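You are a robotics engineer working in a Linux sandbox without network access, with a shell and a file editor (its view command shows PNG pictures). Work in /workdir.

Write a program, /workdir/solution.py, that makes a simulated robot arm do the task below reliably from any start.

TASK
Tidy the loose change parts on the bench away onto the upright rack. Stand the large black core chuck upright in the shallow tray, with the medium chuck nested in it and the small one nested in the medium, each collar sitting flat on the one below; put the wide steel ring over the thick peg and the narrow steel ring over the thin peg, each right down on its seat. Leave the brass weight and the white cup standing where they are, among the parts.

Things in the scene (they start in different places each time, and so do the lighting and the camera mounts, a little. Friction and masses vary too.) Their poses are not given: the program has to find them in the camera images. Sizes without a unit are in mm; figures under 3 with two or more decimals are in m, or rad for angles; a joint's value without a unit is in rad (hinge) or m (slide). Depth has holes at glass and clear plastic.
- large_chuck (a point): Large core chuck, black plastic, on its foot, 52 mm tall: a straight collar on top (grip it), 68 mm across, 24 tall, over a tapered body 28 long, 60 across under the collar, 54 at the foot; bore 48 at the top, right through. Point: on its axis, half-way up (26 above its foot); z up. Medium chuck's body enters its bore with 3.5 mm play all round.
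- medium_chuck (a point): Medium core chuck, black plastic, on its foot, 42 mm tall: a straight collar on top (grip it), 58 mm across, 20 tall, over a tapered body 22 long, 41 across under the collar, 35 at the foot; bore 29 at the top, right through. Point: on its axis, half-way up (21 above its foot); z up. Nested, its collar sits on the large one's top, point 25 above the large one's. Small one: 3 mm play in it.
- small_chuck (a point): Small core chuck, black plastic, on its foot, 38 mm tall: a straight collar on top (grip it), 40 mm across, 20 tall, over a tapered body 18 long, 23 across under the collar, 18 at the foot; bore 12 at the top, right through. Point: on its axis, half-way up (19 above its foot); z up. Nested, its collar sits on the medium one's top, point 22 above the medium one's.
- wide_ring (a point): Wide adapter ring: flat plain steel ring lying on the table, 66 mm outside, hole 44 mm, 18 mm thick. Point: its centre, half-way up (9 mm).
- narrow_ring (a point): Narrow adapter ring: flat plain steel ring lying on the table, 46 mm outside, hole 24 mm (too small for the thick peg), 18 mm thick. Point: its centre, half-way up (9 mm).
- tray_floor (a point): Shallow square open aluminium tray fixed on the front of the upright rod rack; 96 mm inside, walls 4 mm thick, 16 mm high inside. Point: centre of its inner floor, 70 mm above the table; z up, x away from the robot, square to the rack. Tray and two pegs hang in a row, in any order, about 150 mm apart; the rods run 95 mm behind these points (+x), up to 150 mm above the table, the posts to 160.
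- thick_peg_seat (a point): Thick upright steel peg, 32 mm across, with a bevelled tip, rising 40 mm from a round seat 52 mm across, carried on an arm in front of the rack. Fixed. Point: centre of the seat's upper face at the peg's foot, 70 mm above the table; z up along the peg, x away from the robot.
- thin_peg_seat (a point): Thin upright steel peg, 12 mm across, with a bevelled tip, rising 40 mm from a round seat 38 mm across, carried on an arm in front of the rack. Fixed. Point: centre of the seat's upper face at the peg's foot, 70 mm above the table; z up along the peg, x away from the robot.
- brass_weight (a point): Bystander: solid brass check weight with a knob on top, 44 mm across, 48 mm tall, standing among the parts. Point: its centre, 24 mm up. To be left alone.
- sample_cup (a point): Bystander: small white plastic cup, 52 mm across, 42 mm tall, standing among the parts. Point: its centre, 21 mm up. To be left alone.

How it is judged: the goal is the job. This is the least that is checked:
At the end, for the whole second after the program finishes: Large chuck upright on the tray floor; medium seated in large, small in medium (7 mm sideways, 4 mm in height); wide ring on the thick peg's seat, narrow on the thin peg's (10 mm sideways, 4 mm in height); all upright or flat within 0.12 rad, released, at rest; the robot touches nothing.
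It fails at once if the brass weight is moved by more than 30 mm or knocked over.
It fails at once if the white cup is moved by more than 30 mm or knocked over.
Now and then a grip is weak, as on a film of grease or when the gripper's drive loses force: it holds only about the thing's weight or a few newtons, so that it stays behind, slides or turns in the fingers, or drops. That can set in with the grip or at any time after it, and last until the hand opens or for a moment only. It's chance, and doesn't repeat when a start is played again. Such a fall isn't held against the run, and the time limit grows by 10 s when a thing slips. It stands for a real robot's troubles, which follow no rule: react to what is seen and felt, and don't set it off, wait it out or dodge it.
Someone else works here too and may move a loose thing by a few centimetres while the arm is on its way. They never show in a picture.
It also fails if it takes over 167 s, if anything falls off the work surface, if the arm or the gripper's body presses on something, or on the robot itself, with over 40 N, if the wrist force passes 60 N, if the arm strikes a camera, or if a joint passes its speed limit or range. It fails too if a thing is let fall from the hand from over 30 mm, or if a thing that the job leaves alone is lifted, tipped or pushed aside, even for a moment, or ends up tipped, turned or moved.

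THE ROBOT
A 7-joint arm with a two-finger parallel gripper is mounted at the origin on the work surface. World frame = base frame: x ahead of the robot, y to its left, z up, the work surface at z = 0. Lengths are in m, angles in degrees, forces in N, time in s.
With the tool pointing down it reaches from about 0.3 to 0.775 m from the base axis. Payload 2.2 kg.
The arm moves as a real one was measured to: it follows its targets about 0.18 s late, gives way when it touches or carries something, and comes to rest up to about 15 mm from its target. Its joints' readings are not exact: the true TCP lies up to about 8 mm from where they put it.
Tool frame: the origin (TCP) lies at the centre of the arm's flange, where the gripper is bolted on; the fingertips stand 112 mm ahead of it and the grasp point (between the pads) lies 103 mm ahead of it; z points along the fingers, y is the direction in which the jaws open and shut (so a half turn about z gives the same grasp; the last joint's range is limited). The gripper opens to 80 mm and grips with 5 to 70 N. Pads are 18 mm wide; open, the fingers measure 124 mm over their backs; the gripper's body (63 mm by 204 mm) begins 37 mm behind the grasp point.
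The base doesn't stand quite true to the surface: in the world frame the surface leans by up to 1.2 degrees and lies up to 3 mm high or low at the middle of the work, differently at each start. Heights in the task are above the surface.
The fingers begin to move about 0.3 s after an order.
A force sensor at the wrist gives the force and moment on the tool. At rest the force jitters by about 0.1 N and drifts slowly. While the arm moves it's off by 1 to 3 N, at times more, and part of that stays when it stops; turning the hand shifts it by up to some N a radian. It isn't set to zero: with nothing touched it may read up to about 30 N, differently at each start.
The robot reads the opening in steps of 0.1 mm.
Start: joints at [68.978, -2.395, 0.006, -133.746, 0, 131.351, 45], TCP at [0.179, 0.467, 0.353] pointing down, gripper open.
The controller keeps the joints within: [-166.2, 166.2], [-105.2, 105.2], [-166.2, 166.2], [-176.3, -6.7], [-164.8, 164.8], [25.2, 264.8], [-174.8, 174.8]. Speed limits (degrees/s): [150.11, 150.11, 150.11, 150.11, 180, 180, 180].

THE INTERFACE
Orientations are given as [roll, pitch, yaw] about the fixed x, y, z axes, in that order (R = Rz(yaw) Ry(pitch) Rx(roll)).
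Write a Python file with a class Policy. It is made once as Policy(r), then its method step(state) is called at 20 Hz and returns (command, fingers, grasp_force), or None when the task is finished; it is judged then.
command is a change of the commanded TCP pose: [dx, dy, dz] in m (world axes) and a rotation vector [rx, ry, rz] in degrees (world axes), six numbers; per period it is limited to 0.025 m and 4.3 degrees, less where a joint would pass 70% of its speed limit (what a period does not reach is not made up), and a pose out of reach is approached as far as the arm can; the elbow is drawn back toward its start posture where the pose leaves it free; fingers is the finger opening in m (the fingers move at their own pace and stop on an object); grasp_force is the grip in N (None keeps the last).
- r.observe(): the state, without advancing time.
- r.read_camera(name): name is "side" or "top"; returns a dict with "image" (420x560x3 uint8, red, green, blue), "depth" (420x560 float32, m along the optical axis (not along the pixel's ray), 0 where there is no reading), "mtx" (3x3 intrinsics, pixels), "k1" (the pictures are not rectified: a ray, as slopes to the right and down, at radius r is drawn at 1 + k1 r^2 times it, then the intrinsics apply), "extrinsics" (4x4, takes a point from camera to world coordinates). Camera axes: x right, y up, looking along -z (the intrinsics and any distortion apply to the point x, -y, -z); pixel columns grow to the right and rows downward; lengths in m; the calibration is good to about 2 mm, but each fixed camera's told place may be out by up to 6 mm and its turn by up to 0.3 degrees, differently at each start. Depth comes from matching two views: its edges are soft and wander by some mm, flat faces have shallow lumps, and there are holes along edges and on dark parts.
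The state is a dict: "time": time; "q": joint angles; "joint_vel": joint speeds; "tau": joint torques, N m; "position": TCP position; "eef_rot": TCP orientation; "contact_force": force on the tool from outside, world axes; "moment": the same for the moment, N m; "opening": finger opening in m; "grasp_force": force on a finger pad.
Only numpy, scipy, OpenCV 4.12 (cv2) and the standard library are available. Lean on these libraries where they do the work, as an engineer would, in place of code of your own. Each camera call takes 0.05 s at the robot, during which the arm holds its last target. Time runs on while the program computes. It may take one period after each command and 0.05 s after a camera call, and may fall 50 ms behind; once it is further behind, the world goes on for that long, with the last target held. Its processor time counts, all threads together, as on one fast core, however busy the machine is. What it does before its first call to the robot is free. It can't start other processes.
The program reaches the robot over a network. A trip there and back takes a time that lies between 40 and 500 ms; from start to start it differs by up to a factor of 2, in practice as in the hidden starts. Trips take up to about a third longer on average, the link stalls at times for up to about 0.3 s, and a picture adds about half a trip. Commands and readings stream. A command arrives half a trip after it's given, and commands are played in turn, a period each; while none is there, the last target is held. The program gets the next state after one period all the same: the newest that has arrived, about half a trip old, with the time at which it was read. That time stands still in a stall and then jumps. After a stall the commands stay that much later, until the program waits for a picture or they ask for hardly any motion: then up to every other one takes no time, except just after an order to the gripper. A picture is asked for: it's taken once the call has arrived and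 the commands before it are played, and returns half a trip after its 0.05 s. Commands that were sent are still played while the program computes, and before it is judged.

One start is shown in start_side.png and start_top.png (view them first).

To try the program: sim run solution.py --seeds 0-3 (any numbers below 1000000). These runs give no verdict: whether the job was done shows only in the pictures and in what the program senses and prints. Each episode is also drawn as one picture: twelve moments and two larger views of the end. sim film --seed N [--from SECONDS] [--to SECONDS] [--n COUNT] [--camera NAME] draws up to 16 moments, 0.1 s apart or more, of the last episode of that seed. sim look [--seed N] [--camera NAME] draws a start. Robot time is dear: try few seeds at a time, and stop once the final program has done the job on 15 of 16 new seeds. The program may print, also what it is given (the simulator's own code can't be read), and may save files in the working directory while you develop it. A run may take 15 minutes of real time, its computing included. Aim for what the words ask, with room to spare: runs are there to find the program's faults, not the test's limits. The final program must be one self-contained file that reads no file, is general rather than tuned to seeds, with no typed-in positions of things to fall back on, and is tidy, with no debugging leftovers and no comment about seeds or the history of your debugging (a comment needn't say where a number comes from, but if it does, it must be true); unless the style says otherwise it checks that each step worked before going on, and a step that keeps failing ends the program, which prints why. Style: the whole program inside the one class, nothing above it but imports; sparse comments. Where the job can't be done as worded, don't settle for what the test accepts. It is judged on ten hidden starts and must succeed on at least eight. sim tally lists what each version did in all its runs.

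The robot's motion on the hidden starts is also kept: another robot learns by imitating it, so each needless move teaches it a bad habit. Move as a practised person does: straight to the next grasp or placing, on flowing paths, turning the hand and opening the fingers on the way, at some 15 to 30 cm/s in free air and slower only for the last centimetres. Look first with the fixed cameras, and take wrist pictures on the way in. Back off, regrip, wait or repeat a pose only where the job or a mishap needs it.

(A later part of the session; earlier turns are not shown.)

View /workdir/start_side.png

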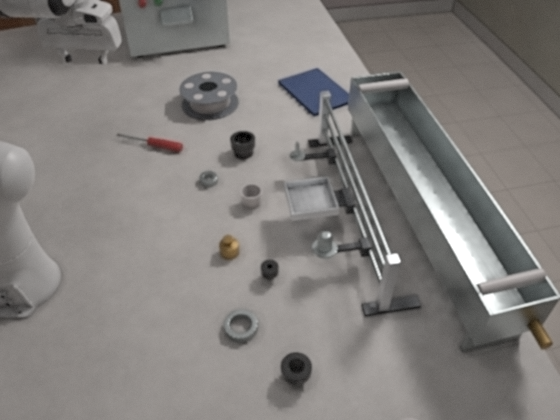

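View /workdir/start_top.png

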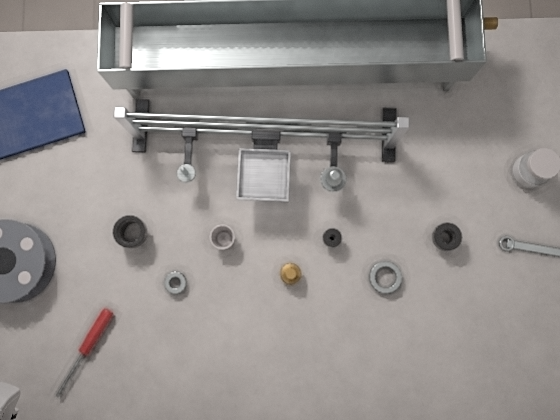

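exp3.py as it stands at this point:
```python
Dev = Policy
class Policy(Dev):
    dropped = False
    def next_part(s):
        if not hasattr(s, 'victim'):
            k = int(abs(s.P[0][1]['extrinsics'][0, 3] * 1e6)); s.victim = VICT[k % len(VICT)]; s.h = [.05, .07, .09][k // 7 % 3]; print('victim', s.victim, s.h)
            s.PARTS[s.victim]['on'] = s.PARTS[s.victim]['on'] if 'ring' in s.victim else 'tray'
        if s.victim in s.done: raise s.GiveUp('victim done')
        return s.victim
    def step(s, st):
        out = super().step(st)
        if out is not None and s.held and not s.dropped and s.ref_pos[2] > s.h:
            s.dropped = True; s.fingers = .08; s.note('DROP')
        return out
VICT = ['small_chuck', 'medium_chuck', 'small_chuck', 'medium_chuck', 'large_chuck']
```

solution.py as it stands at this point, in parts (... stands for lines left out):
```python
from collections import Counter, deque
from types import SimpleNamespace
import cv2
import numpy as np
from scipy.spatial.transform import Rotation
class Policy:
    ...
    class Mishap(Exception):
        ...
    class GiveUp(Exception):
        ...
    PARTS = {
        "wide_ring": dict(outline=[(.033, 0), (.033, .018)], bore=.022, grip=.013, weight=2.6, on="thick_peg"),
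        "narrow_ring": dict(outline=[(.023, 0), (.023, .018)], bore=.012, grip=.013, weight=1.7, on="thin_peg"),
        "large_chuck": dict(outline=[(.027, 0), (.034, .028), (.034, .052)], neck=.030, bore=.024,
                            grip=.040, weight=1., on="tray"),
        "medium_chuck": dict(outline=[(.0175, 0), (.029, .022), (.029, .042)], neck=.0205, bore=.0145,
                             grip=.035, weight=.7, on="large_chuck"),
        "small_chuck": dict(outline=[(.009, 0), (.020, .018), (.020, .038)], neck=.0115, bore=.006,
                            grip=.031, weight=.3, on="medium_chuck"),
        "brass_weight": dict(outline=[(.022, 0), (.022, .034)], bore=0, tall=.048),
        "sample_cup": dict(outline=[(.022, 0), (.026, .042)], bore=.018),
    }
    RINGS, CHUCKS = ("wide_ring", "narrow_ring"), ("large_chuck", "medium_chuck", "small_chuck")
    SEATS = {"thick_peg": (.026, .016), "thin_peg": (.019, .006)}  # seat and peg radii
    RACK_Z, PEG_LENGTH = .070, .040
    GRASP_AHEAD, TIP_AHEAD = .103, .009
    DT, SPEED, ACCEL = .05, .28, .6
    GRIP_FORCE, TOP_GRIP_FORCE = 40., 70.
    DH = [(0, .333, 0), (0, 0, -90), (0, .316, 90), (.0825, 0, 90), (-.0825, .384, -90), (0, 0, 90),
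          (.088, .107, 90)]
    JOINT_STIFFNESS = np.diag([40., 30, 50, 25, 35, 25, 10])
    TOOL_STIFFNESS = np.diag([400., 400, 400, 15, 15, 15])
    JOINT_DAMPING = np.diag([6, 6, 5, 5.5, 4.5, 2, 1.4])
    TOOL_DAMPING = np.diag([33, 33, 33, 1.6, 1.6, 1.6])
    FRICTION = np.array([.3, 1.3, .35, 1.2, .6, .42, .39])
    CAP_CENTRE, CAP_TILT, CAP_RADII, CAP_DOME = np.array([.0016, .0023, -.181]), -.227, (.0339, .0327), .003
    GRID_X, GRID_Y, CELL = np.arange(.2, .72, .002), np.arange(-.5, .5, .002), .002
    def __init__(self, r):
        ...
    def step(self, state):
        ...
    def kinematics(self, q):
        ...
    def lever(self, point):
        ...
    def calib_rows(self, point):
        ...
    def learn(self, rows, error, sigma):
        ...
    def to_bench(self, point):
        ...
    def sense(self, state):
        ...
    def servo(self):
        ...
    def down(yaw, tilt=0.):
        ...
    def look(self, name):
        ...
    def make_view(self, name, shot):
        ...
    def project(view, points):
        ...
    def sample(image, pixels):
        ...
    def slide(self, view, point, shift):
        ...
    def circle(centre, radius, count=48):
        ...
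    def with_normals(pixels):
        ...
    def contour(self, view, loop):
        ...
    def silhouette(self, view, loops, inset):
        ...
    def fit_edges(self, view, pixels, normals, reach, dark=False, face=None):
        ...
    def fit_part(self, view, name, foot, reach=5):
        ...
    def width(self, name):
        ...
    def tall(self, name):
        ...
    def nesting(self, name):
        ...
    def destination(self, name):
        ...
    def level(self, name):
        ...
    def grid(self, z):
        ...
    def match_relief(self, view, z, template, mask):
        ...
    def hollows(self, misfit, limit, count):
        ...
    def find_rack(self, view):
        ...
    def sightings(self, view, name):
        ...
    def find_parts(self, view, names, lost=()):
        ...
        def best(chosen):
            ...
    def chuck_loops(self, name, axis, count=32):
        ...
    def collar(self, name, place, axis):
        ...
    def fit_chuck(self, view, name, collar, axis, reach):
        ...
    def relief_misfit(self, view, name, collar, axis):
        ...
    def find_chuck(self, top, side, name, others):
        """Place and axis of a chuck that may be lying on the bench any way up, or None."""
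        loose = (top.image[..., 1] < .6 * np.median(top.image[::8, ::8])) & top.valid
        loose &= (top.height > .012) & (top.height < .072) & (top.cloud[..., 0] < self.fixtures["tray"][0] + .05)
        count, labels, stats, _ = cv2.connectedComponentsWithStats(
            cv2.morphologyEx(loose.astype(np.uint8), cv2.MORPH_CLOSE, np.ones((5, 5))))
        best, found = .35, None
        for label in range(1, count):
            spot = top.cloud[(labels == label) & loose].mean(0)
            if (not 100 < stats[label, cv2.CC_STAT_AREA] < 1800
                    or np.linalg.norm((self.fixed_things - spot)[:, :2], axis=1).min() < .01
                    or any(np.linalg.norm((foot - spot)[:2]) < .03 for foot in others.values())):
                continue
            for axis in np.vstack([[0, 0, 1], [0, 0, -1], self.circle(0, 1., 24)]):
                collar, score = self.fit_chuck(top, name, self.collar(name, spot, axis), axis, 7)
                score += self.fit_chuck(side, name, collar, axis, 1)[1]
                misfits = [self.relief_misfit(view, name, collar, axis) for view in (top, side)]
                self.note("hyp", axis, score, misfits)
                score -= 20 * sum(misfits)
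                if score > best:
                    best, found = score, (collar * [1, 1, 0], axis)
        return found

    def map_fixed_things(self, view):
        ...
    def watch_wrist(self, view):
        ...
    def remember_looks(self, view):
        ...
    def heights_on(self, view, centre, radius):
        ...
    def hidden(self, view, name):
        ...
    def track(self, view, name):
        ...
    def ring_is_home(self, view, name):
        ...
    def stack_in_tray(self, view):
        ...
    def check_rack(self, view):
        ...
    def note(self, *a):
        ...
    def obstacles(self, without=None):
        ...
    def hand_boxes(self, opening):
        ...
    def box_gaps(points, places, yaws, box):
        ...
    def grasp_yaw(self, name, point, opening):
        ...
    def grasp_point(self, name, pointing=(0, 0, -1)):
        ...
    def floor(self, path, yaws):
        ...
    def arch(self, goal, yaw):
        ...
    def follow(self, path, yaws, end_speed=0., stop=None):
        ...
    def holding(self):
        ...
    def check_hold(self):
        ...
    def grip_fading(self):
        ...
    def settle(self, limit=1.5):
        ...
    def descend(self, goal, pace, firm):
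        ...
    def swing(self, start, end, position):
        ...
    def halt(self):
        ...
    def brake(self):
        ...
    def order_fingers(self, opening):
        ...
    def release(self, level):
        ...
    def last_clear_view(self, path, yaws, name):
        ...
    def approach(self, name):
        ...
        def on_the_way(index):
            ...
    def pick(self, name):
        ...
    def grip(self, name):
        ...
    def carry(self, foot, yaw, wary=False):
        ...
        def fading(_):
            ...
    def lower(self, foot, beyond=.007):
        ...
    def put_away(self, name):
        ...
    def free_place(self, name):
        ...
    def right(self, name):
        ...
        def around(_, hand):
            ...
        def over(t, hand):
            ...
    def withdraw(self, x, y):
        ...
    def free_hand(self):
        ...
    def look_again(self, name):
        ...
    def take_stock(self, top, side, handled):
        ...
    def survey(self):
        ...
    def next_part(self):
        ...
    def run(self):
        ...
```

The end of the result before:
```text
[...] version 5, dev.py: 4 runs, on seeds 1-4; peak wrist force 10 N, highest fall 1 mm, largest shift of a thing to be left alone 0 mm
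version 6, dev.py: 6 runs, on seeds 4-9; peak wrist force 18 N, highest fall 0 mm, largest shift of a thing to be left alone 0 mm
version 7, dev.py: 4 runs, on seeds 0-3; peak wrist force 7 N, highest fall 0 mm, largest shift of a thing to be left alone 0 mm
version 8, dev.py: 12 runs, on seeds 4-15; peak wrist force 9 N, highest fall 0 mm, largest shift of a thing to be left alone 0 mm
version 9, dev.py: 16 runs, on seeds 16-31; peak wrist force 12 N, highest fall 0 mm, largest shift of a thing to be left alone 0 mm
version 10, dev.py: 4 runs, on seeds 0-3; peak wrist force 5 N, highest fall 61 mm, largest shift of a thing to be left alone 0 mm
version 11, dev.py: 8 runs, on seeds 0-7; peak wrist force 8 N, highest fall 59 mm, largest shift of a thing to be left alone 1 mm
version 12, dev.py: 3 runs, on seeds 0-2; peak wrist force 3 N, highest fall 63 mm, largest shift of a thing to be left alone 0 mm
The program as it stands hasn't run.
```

```bash
cd /workdir && cat -n solution.py | sed -n '653,790p'
```

```bash
cd /workdir && rm -f runs/*; cat solution.py tail.py exp3.py > dev.py; sim run dev.py --seeds 5-6 > o.txt; cut -c1-250 o.txt
```

```text
   653	        blunt = (fall[:, 0] < min(.04, span / 2)) | (rise[:, 0] < min(.04, span / 2) * (first > start[2]))
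   654	        path[:, 2] = heights[np.argmin(length + blunt + 100 * np.maximum(floor - heights, 0).max(1))]
   655	        return np.vstack([start, path]), np.r_[self.ref_yaw, yaws]
   656	
   657	    def follow(self, path, yaws, end_speed=0., stop=None):
   658	        """Run along a path at a smooth pace; stop(index) may cut it short."""
   659	        steps = np.diff(path, axis=0)
   660	        chords = np.hypot(np.linalg.norm(steps, axis=1), .22 * np.diff(yaws)) + 1e-9
   661	        along = np.r_[0, np.cumsum(chords)]
   662	        bend = 2 * np.linalg.norm(np.diff(steps / chords[:, None], axis=0), axis=1) / (chords[1:] + chords[:-1])
   663	        limits = np.r_[self.SPEED, np.clip(np.sqrt(2 * self.ACCEL / (bend + 1e-9)), .08, self.SPEED), end_speed]
   664	        covered, speed = 0., self.ref_speed
   665	        self.trimming = np.zeros(3)
   666	        while covered < along[-1]:
   667	            ahead = along > covered
   668	            braking = np.sqrt(limits[ahead] ** 2 + 1.2 * self.ACCEL * (along[ahead] - covered)).min()
   669	            speed = max(min(speed + self.ACCEL * self.DT, self.SPEED, braking), .02)
   670	            covered = min(covered + speed * self.DT, along[-1])
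   671	            self.ref_pos = np.array([np.interp(covered, along, axis) for axis in path.T])
   672	            self.ref_yaw = np.interp(covered, along, yaws)
   673	            self.ref_rot = self.down(self.ref_yaw)
   674	            self.ref_speed = speed
   675	            yield
   676	            self.check_hold()
   677	            index = np.searchsorted(along, covered)
   678	            if stop and stop(index):
   679	                return index
   680	        self.ref_speed = end_speed
   681	        return None
   682	
   683	    def holding(self):
   684	        return abs(self.state["opening"] - self.width(self.held) + .001) < .0035
   685	
   686	    def check_hold(self):
   687	        if self.held and not self.holding():
   688	            raise self.Mishap(f"the {self.held} slipped from the fingers")
   689	        if self.held and self.grip_fading():
   690	            self.squeeze = self.TOP_GRIP_FORCE
   691	
   692	    def grip_fading(self):
   693	        return self.state["grasp_force"] < .85 * self.GRIP_FORCE
   694	
   695	    def settle(self, limit=1.5):
   696	        for _ in range(int(limit / self.DT)):
   697	            if self.speed < .008 and np.linalg.norm(self.ref_pos - self.pos) < .01:
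   698	                break
   699	            yield
   700	
   701	    def descend(self, goal, pace, firm):
   702	        """Line up over the goal and go down to it; True if something is met on the way.
   703	
   704	        pace and firm give the speed and the force that counts as a touch, by the height left.
   705	        """
   706	        rest, lined_up, waited = self.force, False, 0
   707	        gate = self.ref_pos[2] - .012
   708	        while waited < 40:
   709	            push = self.force - rest
   710	            above, left = self.pos[2] - goal[2], self.ref_pos[2] - goal[2]
   711	            if push[2] > firm(above) or np.linalg.norm(push) > 15:
   712	                self.halt()
   713	                return True
   714	            if left < 1e-4 and above < .002:
   715	                break
   716	            rest = rest + np.clip(push, -.04, .04)
   717	            lined_up = lined_up or np.linalg.norm((goal - self.pos)[:2]) < .003 or waited > 25
   718	            wanted = min(pace(left), .015 + 4 * left, np.inf if lined_up else 10 * max(self.ref_pos[2] - gate, 0))
   719	            waited += left < 1e-4 or wanted < .005
   720	            self.ref_speed += np.clip(wanted - self.ref_speed, -self.ACCEL * self.DT, self.ACCEL * self.DT)
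   721	            step = np.clip(.5 * (goal - self.ref_pos)[:2], -.002, .002)
   722	            self.ref_pos = self.ref_pos + np.r_[step, -min(left, self.ref_speed * self.DT)]
   723	            self.trimming = np.array([1, 1, left < 1e-4])
   724	            yield
   725	            self.check_hold()
   726	        self.ref_speed = 0.
   727	        return False
   728	
   729	    def swing(self, start, end, position):
   730	        """Tilt the hand about the line of its jaws, with the grasp point at position(progress, hand)."""
   731	        for t in np.linspace(0, 1, int(12 + 22 * abs(end - start))):
   732	            self.ref_rot = self.down(self.ref_yaw, start + (end - start) * t * t * (3 - 2 * t))
   733	            self.ref_pos = self.ref_pos + np.clip(position(t, self.ref_rot) - self.ref_pos, -.008, .008)
   734	            yield
   735	            self.check_hold()
   736	
   737	    def halt(self):
   738	        """Stay where the hand is now."""
   739	        self.ref_pos, self.ref_speed = self.pos.copy(), 0.
   740	        self.trail = deque([(self.ref_pos, self.ref_rot)] * 4, 4)
   741	        self.twist, self.trimming = np.zeros(6), np.zeros(3)
   742	        self.trim[2] = 0
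   743	
   744	    def brake(self):
   745	        for _ in range(int(self.ref_speed / (2 * self.ACCEL * self.DT))):
   746	            self.ref_speed -= 2 * self.ACCEL * self.DT
   747	            self.ref_pos = self.ref_pos + self.twist[:3] * self.ref_speed * self.DT / (
   748	                np.linalg.norm(self.twist[:3]) + 1e-6)
   749	            yield
   750	        self.ref_speed = 0.
   751	
   752	    def order_fingers(self, opening):
   753	        """Order the fingers and, as they take a moment to start, look at the wrist meanwhile."""
   754	        self.fingers = opening
   755	        for _ in range(4):
   756	            yield
   757	        view = self.look("top")
   758	        self.watch_wrist(view)
   759	        return view
   760	
   761	    def release(self, level):
   762	        name, self.held = self.held, None
   763	        yield from self.order_fingers(min(.08, self.width(name) + .018))
   764	        self.parts[name] = np.r_[(self.pos + self.rot.apply(self.in_hand))[:2], level]
   765	        for _ in range(30):
   766	            if self.state["opening"] > self.width(name) + .003:
   767	                return
   768	            yield
   769	        raise self.GiveUp("the fingers do not open")
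   770	
   771	    # ---------------------------------------------------------------- job
   772	
   773	    def last_clear_view(self, path, yaws, name):
   774	        """Index of the last point of a path from which the arm does not hide a part from the side camera."""
   775	        centre = self.parts[name] + [0, 0, self.tall(name) / 2]
   776	        ray = centre + np.linspace(0, .6, 80)[:, None] * (self.side_eye - centre)
   777	        above = ray[None, :, 2] - path[:, None, 2]
   778	        margin = self.width(name) / 2 + .008
   779	        blocked = np.zeros(len(path), bool)
   780	        for box, low, high in (((.032, .102, 0), .037, .13), ((.011, .062, 0), -.009, .037)):
   781	            blocked |= np.any((self.box_gaps(ray, path, yaws, box) < margin)
   782	                              & (above > low - .7 * margin) & (above < high), 1)
   783	        bearing = np.arctan2(path[:, 1], path[:, 0])
   784	        forearm = path - .13 * np.c_[np.cos(bearing), np.sin(bearing), 0 * bearing]
   785	        blocked |= np.any((self.box_gaps(ray, forearm, bearing, (.12, .02, .05)) < margin)
   786	                          & (above > .14) & (above < .34), 1)
   787	        clear = np.nonzero(~blocked)[0]
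   788	        return clear[-1] if len(clear) else len(path) - 1
   789	
   790	    def approach(self, name):
```

```text
seed 5: ran (14.11 s, 1.07 s of it while the program computed)
  peaks (forces smoothed over 0.04 s; joint_speed as a share of its limit): {'wrist_N': 1.89, 'joint_speed': 0.37}
  printed:
    victim medium_chuck 0.09
    5.0 down medium_chuck [-0.6 -0.4  1. ]
    5.7 gripped medium_chuck 56.700 40.000
    6.2 DROP
    6.7 weak medium_chuck 18.828 56.916
    6.8 MISHAP the medium_chuck slipped from the fingers
    7.0 strong None 0.000 79.272
    9.6 stack top None 77.423
    9.6 ring wide_ring 1.134 -0.024 28.517
    9.6 ring narrow_ring -0.136 -0.008 61.580
    9.6 stock [] []
    9.6 hyps [] [] 0
    9.6 pose medium_chuck None
    12.4 stack top None 77.758
    12.4 ring wide_ring -0.334 -0.021 28.943
    12.4 ring narrow_ring -2.894 -0.013 58.648
    12.4 stock [] []
    12.4 hyps [] [] 0
    12.4 pose medium_chuck None
    Stopped: not to be found on the bench: medium_chuck
    key 410253
seed 6: ran (10.6 s, 1.0 s of it while the program computed)
  peaks (forces smoothed over 0.04 s; joint_speed as a share of its limit): {'wrist_N': 2.57, 'joint_speed': 0.34}
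  printed:
    victim large_chuck 0.05
    3.0 hidden medium_chuck
    3.0 hidden sample_cup
    5.4 down large_chuck [-0.5 -0.2  0.4]
    6.0 gripped large_chuck 67.608 40.000
    6.1 DROP
    6.6 REGRIP large_chuck
    6.6 weak large_chuck 0.072 68.796
    6.8 MISHAP the large_chuck slipped from the fingers
    6.8 strong None 0.000 79.812
    8.7 stack top None 78.061
    8.7 ring wide_ring -1.412 0.034 51.615
    8.7 ring narrow_ring -0.177 0.048 51.712
    8.7 stock [] []
    8.7 hyps [(array([0.5, 0.9, 0. ]), 0.89)] [(array([0., 0., 1.]), 0.77), (array([ 0.,  0., -1.]), 0.75)] 0.890
    8.7 pose large_chuck (array([0.6, 0.1, 0. ]), array([0.5, 0.9, 0. ]))
    Stopped: no room to grip the large_chuck
    key 454419
seed 5 drawn, picture: /workdir/pics/film_94_5.png
seed 6 drawn, picture: /workdir/pics/film_94_6.png
2 run
```

View /workdir/pics/film_94_5.png

View /workdir/pics/film_94_6.png

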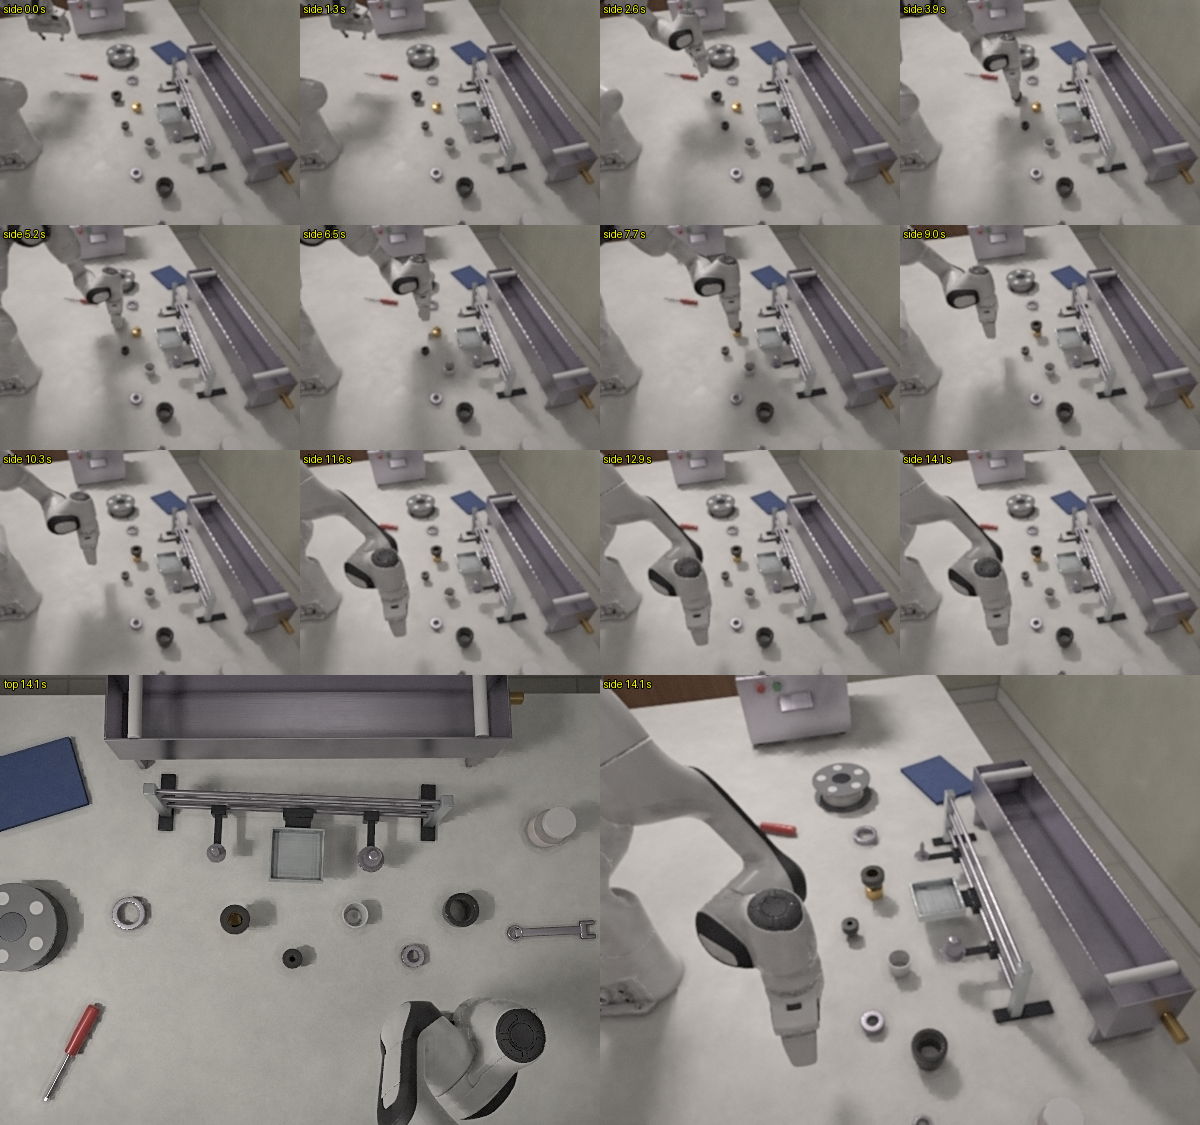

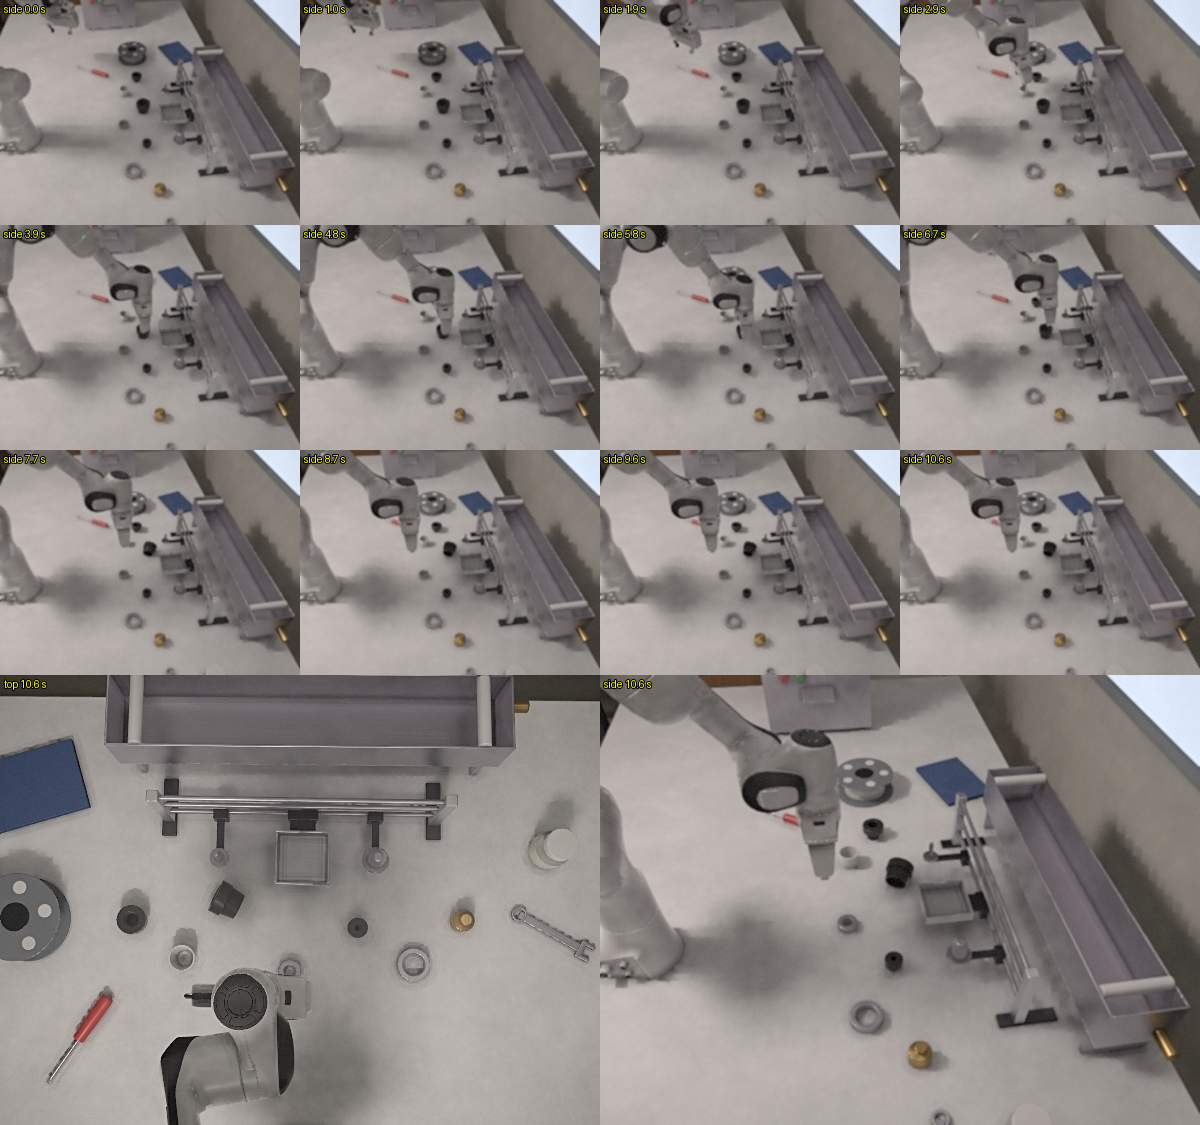

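```bash
cd /workdir && cat > exp4.py <<'E'
Dev = Policy
class Policy(Dev):
    dropped = False
    def next_part(s):
        if not hasattr(s, 'victim'):
            k = int(abs(s.P[0][1]['extrinsics'][0, 3] * 1e6)); s.victim = VICT[k % len(VICT)]; print('victim', s.victim)
            s.PARTS[s.victim]['on'] = 'tray'
        if s.victim in s.done: raise s.GiveUp('victim done')
        return s.victim
    def put_away(s, name):
        if s.dropped: return (yield from super().put_away(name))
        s.dropped = True
        yield from s.approach(name)
        yield from s.pick(name)
        p = s.parts[name]
        yield from s.carry(np.array([.40, p[1], .055]), s.rack_yaw)
        yield from s.settle()
        s.fingers = .08; s.note('DROP')
        for _ in range(30):
            yield
            s.check_hold()
VICT = ['small_chuck', 'medium_chuck', 'large_chuck']
E
rm -f runs/*; cat solution.py tail.py exp4.py > dev.py; sim run dev.py --seeds 3-6 > o.txt; grep -v ' ring ' o.txt | cut -c1-250
```

```text
seed 3: ran (20.06 s, 1.21 s of it while the program computed)
  peaks (forces smoothed over 0.04 s; joint_speed as a share of its limit): {'wrist_N': 5.1, 'joint_speed': 0.4}; upsets: ['chuck_large was moved 25 mm at 2.2 s']
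  printed:
    victim medium_chuck
    3.2 hidden narrow_ring
    3.2 track large_chuck 0.960 [-13.2  20.6   0. ]
    5.3 down medium_chuck [-0.3 -0.1  1.1]
    6.1 gripped medium_chuck 57.024 41.103
    7.4 DROP
    7.8 weak medium_chuck 9.978 57.456
    7.9 MISHAP the medium_chuck slipped from the fingers
    7.9 strong None 0.000 61.128
    9.9 stack top None 77.686
    9.9 stock [] []
    9.9 hyps [(array([0., 0., 1.]), 0.88)] [(array([0., 0., 1.]), 0.88), (array([ 0.,  0., -1.]), 0.65)] 0.680
    9.9 pose medium_chuck (array([ 0.4, -0. ,  0. ]), array([0., 0., 1.]))
    12.2 down medium_chuck [-0.7 -0.3  1. ]
    13.0 gripped medium_chuck 57.132 39.996
    13.1 REGRIP medium_chuck
    13.1 weak medium_chuck 22.453 56.484
    13.7 touch medium_chuck [-0.2  0.2  0.1]
    13.7 strong None 9.030 56.484
    14.2 down medium_chuck [-0.   0.1 -1.7]
    14.9 gripped medium_chuck 56.376 40.000
    18.0 touch medium_chuck [1.1 0.5 0.8]
    Stopped: victim done
    key 399847
seed 4: ran (14.96 s, 1.3 s of it while the program computed)
  peaks (forces smoothed over 0.04 s; joint_speed as a share of its limit): {'wrist_N': 1.85, 'joint_speed': 0.35}
  printed:
    victim medium_chuck
    3.5 hidden wide_ring
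    3.5 hidden large_chuck
    3.5 hidden sample_cup
    6.0 down medium_chuck [-0.6  0.6  0.5]
    6.7 gripped medium_chuck 57.780 39.993
    8.3 DROP
    8.7 weak medium_chuck 0.135 58.968
    8.7 MISHAP the medium_chuck slipped from the fingers
    8.7 strong None 0.000 62.532
    10.5 stack top None 79.438
    10.5 stock [] [('sample_cup', array([ 0.9, -7.1,  0. ]))]
    10.5 hyps [] [] 0
    10.5 pose medium_chuck None
    13.3 stack top None 79.722
    13.3 stock [] [('sample_cup', array([-4.7,  0.8,  0. ]))]
    13.3 hyps [] [] 0
    13.3 pose medium_chuck None
    Stopped: not to be found on the bench: medium_chuck
    key 415417
seed 5: ran (18.62 s, 1.19 s of it while the program computed)
  peaks (forces smoothed over 0.04 s; joint_speed as a share of its limit): {'wrist_N': 3.99, 'joint_speed': 0.38}
  printed:
    victim small_chuck
    3.5 hidden medium_chuck
    5.7 down small_chuck [-0.6  0.1  0.6]
    6.5 gripped small_chuck 38.664 40.000
    7.9 DROP
    8.3 weak small_chuck 0.204 39.096
    8.4 MISHAP the small_chuck slipped from the fingers
    8.4 strong None 0.000 46.440
    10.6 stack top None 81.459
    10.6 stock [] []
    10.6 hyps [(array([0., 0., 1.]), 0.91)] [(array([0., 0., 1.]), 0.91), (array([ 0.,  0., -1.]), 0.75)] 0.640
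    10.6 pose small_chuck (array([0.4, 0. , 0. ]), array([0., 0., 1.]))
    13.0 down small_chuck [-0.7 -0.3  1.4]
    13.8 gripped small_chuck 38.664 39.997
    16.7 touch small_chuck [ 0.5  0.2 -0. ]
    Stopped: victim done
    key 410253
seed 6: ran (19.64 s, 1.05 s of it while the program computed)
  peaks (forces smoothed over 0.04 s; joint_speed as a share of its limit): {'wrist_N': 5.61, 'joint_speed': 0.35}
  printed:
    victim small_chuck
    3.6 hidden large_chuck
    3.6 hidden medium_chuck
    3.6 hidden sample_cup
    6.0 down small_chuck [-0.5  0.6  0.7]
    6.8 gripped small_chuck 38.664 39.997
    8.5 DROP
    8.9 weak small_chuck 0.000 39.852
    9.0 MISHAP the small_chuck slipped from the fingers
    9.0 strong None 0.000 43.416
    11.0 stack top None 78.923
    11.0 stock [] []
    11.0 hyps [(array([0., 0., 1.]), 0.91)] [(array([0., 0., 1.]), 0.91), (array([ 0.,  0., -1.]), 0.69)] 0.680
    11.0 pose small_chuck (array([ 0.4, -0.1,  0. ]), array([0., 0., 1.]))
    13.5 down small_chuck [-0.9  0.4  1.2]
    14.4 gripped small_chuck 38.664 39.977
    17.6 touch small_chuck [ 1.3 -0.3  0.5]
    Stopped: victim done
    key 454419
seed 3 drawn, picture: /workdir/pics/film_98_3.png
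seed 4 drawn, picture: /workdir/pics/film_98_4.png
seed 5 drawn, picture: /workdir/pics/film_98_5.png
seed 6 drawn, picture: /workdir/pics/film_98_6.png
4 run
```

View /workdir/pics/film_98_4.png

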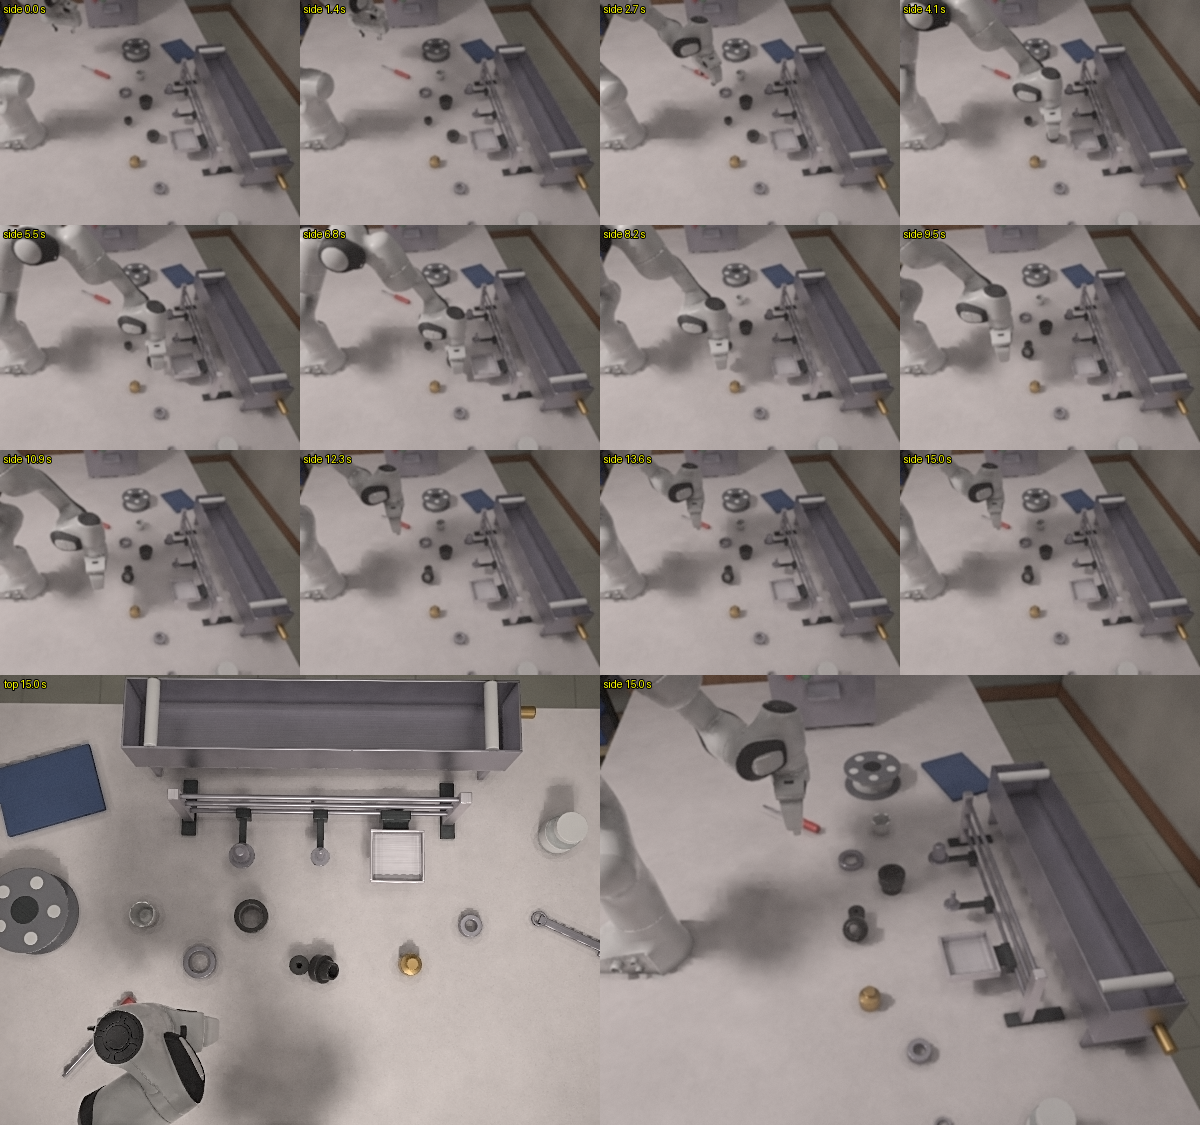

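```bash
cd /workdir && python - <<'E'
s=open('solution.py').read()
s=s.replace('''        count, labels, stats, _ = cv2.connectedComponentsWithStats(
''','''        for other, foot in others.items():
            loose &= np.linalg.norm(top.cloud[..., :2] - foot[:2], axis=2) > self.width(other) / 2 + .004
        count, labels, stats, _ = cv2.connectedComponentsWithStats(
''')
s=s.replace('''axis=1).min() < .01
                    or any(np.linalg.norm((foot - spot)[:2]) < .03 for foot in others.values())):''','''axis=1).min() < .01):''')
open('solution.py','w').write(s)
s=open('exp4.py').read()
s=s.replace("""np.array([.40, p[1], .055]), s.rack_yaw)
        yield from s.settle()
""","""np.array([.36, p[1], .04]), s.rack_yaw + .4)
        c = s.ref_pos
        yield from s.swing(0, .9, lambda t, h: c + [0, 0, .01])
        yield from s.settle()
""")
open('exp4.py','w').write(s)
E
rm -f runs/*; cat solution.py tail.py exp4.py > dev.py; sim run dev.py --seeds 1-3 > o.txt; grep -v ' ring ' o.txt | cut -c1-250
```

```text
seed 1: ran (49.38 s, 1.67 s of it while the program computed)
  peaks (forces smoothed over 0.04 s; joint_speed as a share of its limit): {'wrist_N': 5.78, 'joint_speed': 0.52}
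  printed:
    victim medium_chuck
    3.5 hidden brass_weight
    3.5 hidden sample_cup
    6.0 down medium_chuck [-0.1  1.   1.3]
    6.7 gripped medium_chuck 58.104 39.981
    9.6 DROP
    10.0 weak medium_chuck 19.170 58.320
    10.1 MISHAP the medium_chuck slipped from the fingers
    10.1 strong None 0.000 60.912
    14.1 stack top None 76.821
    14.1 stock [] [('sample_cup', array([-2.1, -0.3,  0. ]))]
    14.1 hyps [(array([ 0.,  0., -1.]), 1.05)] [(array([0., 0., 1.]), 0.78), (array([ 0.,  0., -1.]), 1.05)] 0.600
    14.1 pose medium_chuck (array([ 0.4, -0.2,  0. ]), array([ 0.,  0., -1.]))
    16.1 hidden brass_weight
    16.1 hidden sample_cup
    17.8 down medium_chuck [-0.4  0.6  1.9]
    18.5 gripped medium_chuck 56.376 39.904
    20.9 touch medium_chuck [0.3 1.2 0.4]
    23.9 gripped medium_chuck 56.052 39.992
    27.4 touch medium_chuck [-0.2  1.   2.7]
    31.2 gripped medium_chuck 58.104 39.988
    34.6 touch medium_chuck [-0.6  1.7 -0.5]
    39.8 stack top None 77.116
    39.8 stock [] []
    39.8 hyps [(array([0., 0., 1.]), 0.92)] [(array([0., 0., 1.]), 0.92), (array([ 0.,  0., -1.]), 0.63)] 0.640
    39.8 pose medium_chuck (array([ 0.4, -0.4,  0. ]), array([0., 0., 1.]))
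    41.7 hidden brass_weight
    43.2 down medium_chuck [-0.4  1.   1.9]
    43.9 gripped medium_chuck 57.348 39.992
    47.5 touch medium_chuck [ 0.3 -0.1 -0.7]
    Stopped: victim done
    key 420223
seed 2: ran (51.6 s, 1.92 s of it while the program computed)
  peaks (forces smoothed over 0.04 s; joint_speed as a share of its limit): {'wrist_N': 6.77, 'joint_speed': 0.53}; upsets: ['chuck_large was moved 19 mm at 2.7 s']
  printed:
    victim medium_chuck
    4.5 down medium_chuck [-0.5 -0.6  0.9]
    5.2 gripped medium_chuck 56.808 39.999
    8.2 DROP
    8.6 weak medium_chuck 0.000 57.996
    8.6 MISHAP the medium_chuck slipped from the fingers
    8.6 strong None 0.000 61.560
    12.8 stack top None 80.842
    12.8 stock [] [('large_chuck', array([16.8, -8.8,  0. ]))]
    12.8 hyps [(array([ 0.,  0., -1.]), 1.05)] [(array([0., 0., 1.]), 0.93), (array([ 0.,  0., -1.]), 1.05)] 0.850
    12.8 pose medium_chuck (array([0.4, 0.3, 0. ]), array([ 0.,  0., -1.]))
    16.6 down medium_chuck [-0.4 -0.5  1.1]
    17.3 gripped medium_chuck 57.780 39.999
    21.4 touch medium_chuck [1.3 1.4 1. ]
    24.4 gripped medium_chuck 56.376 39.479
    27.9 touch medium_chuck [-0.2  2.2  1.3]
    31.9 gripped medium_chuck 57.996 40.000
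    35.5 touch medium_chuck [-0.8  1.3 -3.2]
    40.7 stack top None 78.965
    40.7 stock [] []
    40.7 hyps [(array([0., 0., 1.]), 0.9)] [(array([0., 0., 1.]), 0.32), (array([ 0.,  0., -1.]), 0.35), (array([0., 0., 1.]), 0.9), (array([ 0.,  0., -1.]), 0.68)] 0.640
    40.7 pose medium_chuck (array([ 0.4, -0.4,  0. ]), array([0., 0., 1.]))
    44.6 down medium_chuck [-0.5  1.3  1.3]
    45.5 gripped medium_chuck 56.700 40.181
    48.1 weak medium_chuck 22.467 56.484
    48.3 strong medium_chuck 70.006 56.052
    49.7 touch medium_chuck [ 0.6 -0.5  2.6]
    Stopped: victim done
    key 406939
seed 3: ran (48.93 s, 1.78 s of it while the program computed)
  peaks (forces smoothed over 0.04 s; joint_speed as a share of its limit): {'wrist_N': 4.91, 'joint_speed': 0.53}; upsets: ['chuck_large was moved 25 mm at 2.1 s']
  printed:
    victim medium_chuck
    3.1 hidden narrow_ring
    3.1 track large_chuck 0.971 [-13.   21.4   0. ]
    5.2 down medium_chuck [-0.4 -0.1  1.2]
    5.9 gripped medium_chuck 57.024 40.389
    8.8 DROP
    9.3 weak medium_chuck 0.000 59.832
    9.3 MISHAP the medium_chuck slipped from the fingers
    9.3 strong None 0.000 63.288
    13.5 stack top None 77.317
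    13.5 stock [] []
    13.5 hyps [(array([ 0.,  0., -1.]), 1.03)] [(array([0., 0., 1.]), 0.86), (array([ 0.,  0., -1.]), 1.03)] 0.630
    13.5 pose medium_chuck (array([0.4, 0. , 0. ]), array([ 0.,  0., -1.]))
    15.6 hidden narrow_ring
    17.2 down medium_chuck [-0.4 -0.3  0.8]
    17.9 gripped medium_chuck 57.780 40.000
    21.0 touch medium_chuck [ 0.4  1.3 -1.3]
    23.8 gripped medium_chuck 57.024 40.005
    27.4 touch medium_chuck [-1.3  0.9 -5.6]
    30.9 gripped medium_chuck 57.672 39.994
    34.5 touch medium_chuck [-1.9  1.  -5.8]
    39.6 stack top None 78.415
    39.6 stock [] []
    39.6 hyps [(array([0., 0., 1.]), 0.79)] [(array([0., 0., 1.]), 0.79), (array([ 0.,  0., -1.]), 0.62)] 0.560
    39.6 pose medium_chuck (array([ 0.3, -0.4,  0. ]), array([0., 0., 1.]))
    42.9 down medium_chuck [-0.3  0.8  1.3]
    43.6 gripped medium_chuck 56.808 39.998
    47.1 touch medium_chuck [-0.9 -0.1  0.2]
    Stopped: victim done
    key 399847
seed 1 drawn, picture: /workdir/pics/film_101_1.png
seed 2 drawn, picture: /workdir/pics/film_101_2.png
seed 3 drawn, picture: /workdir/pics/film_101_3.png
3 run
```

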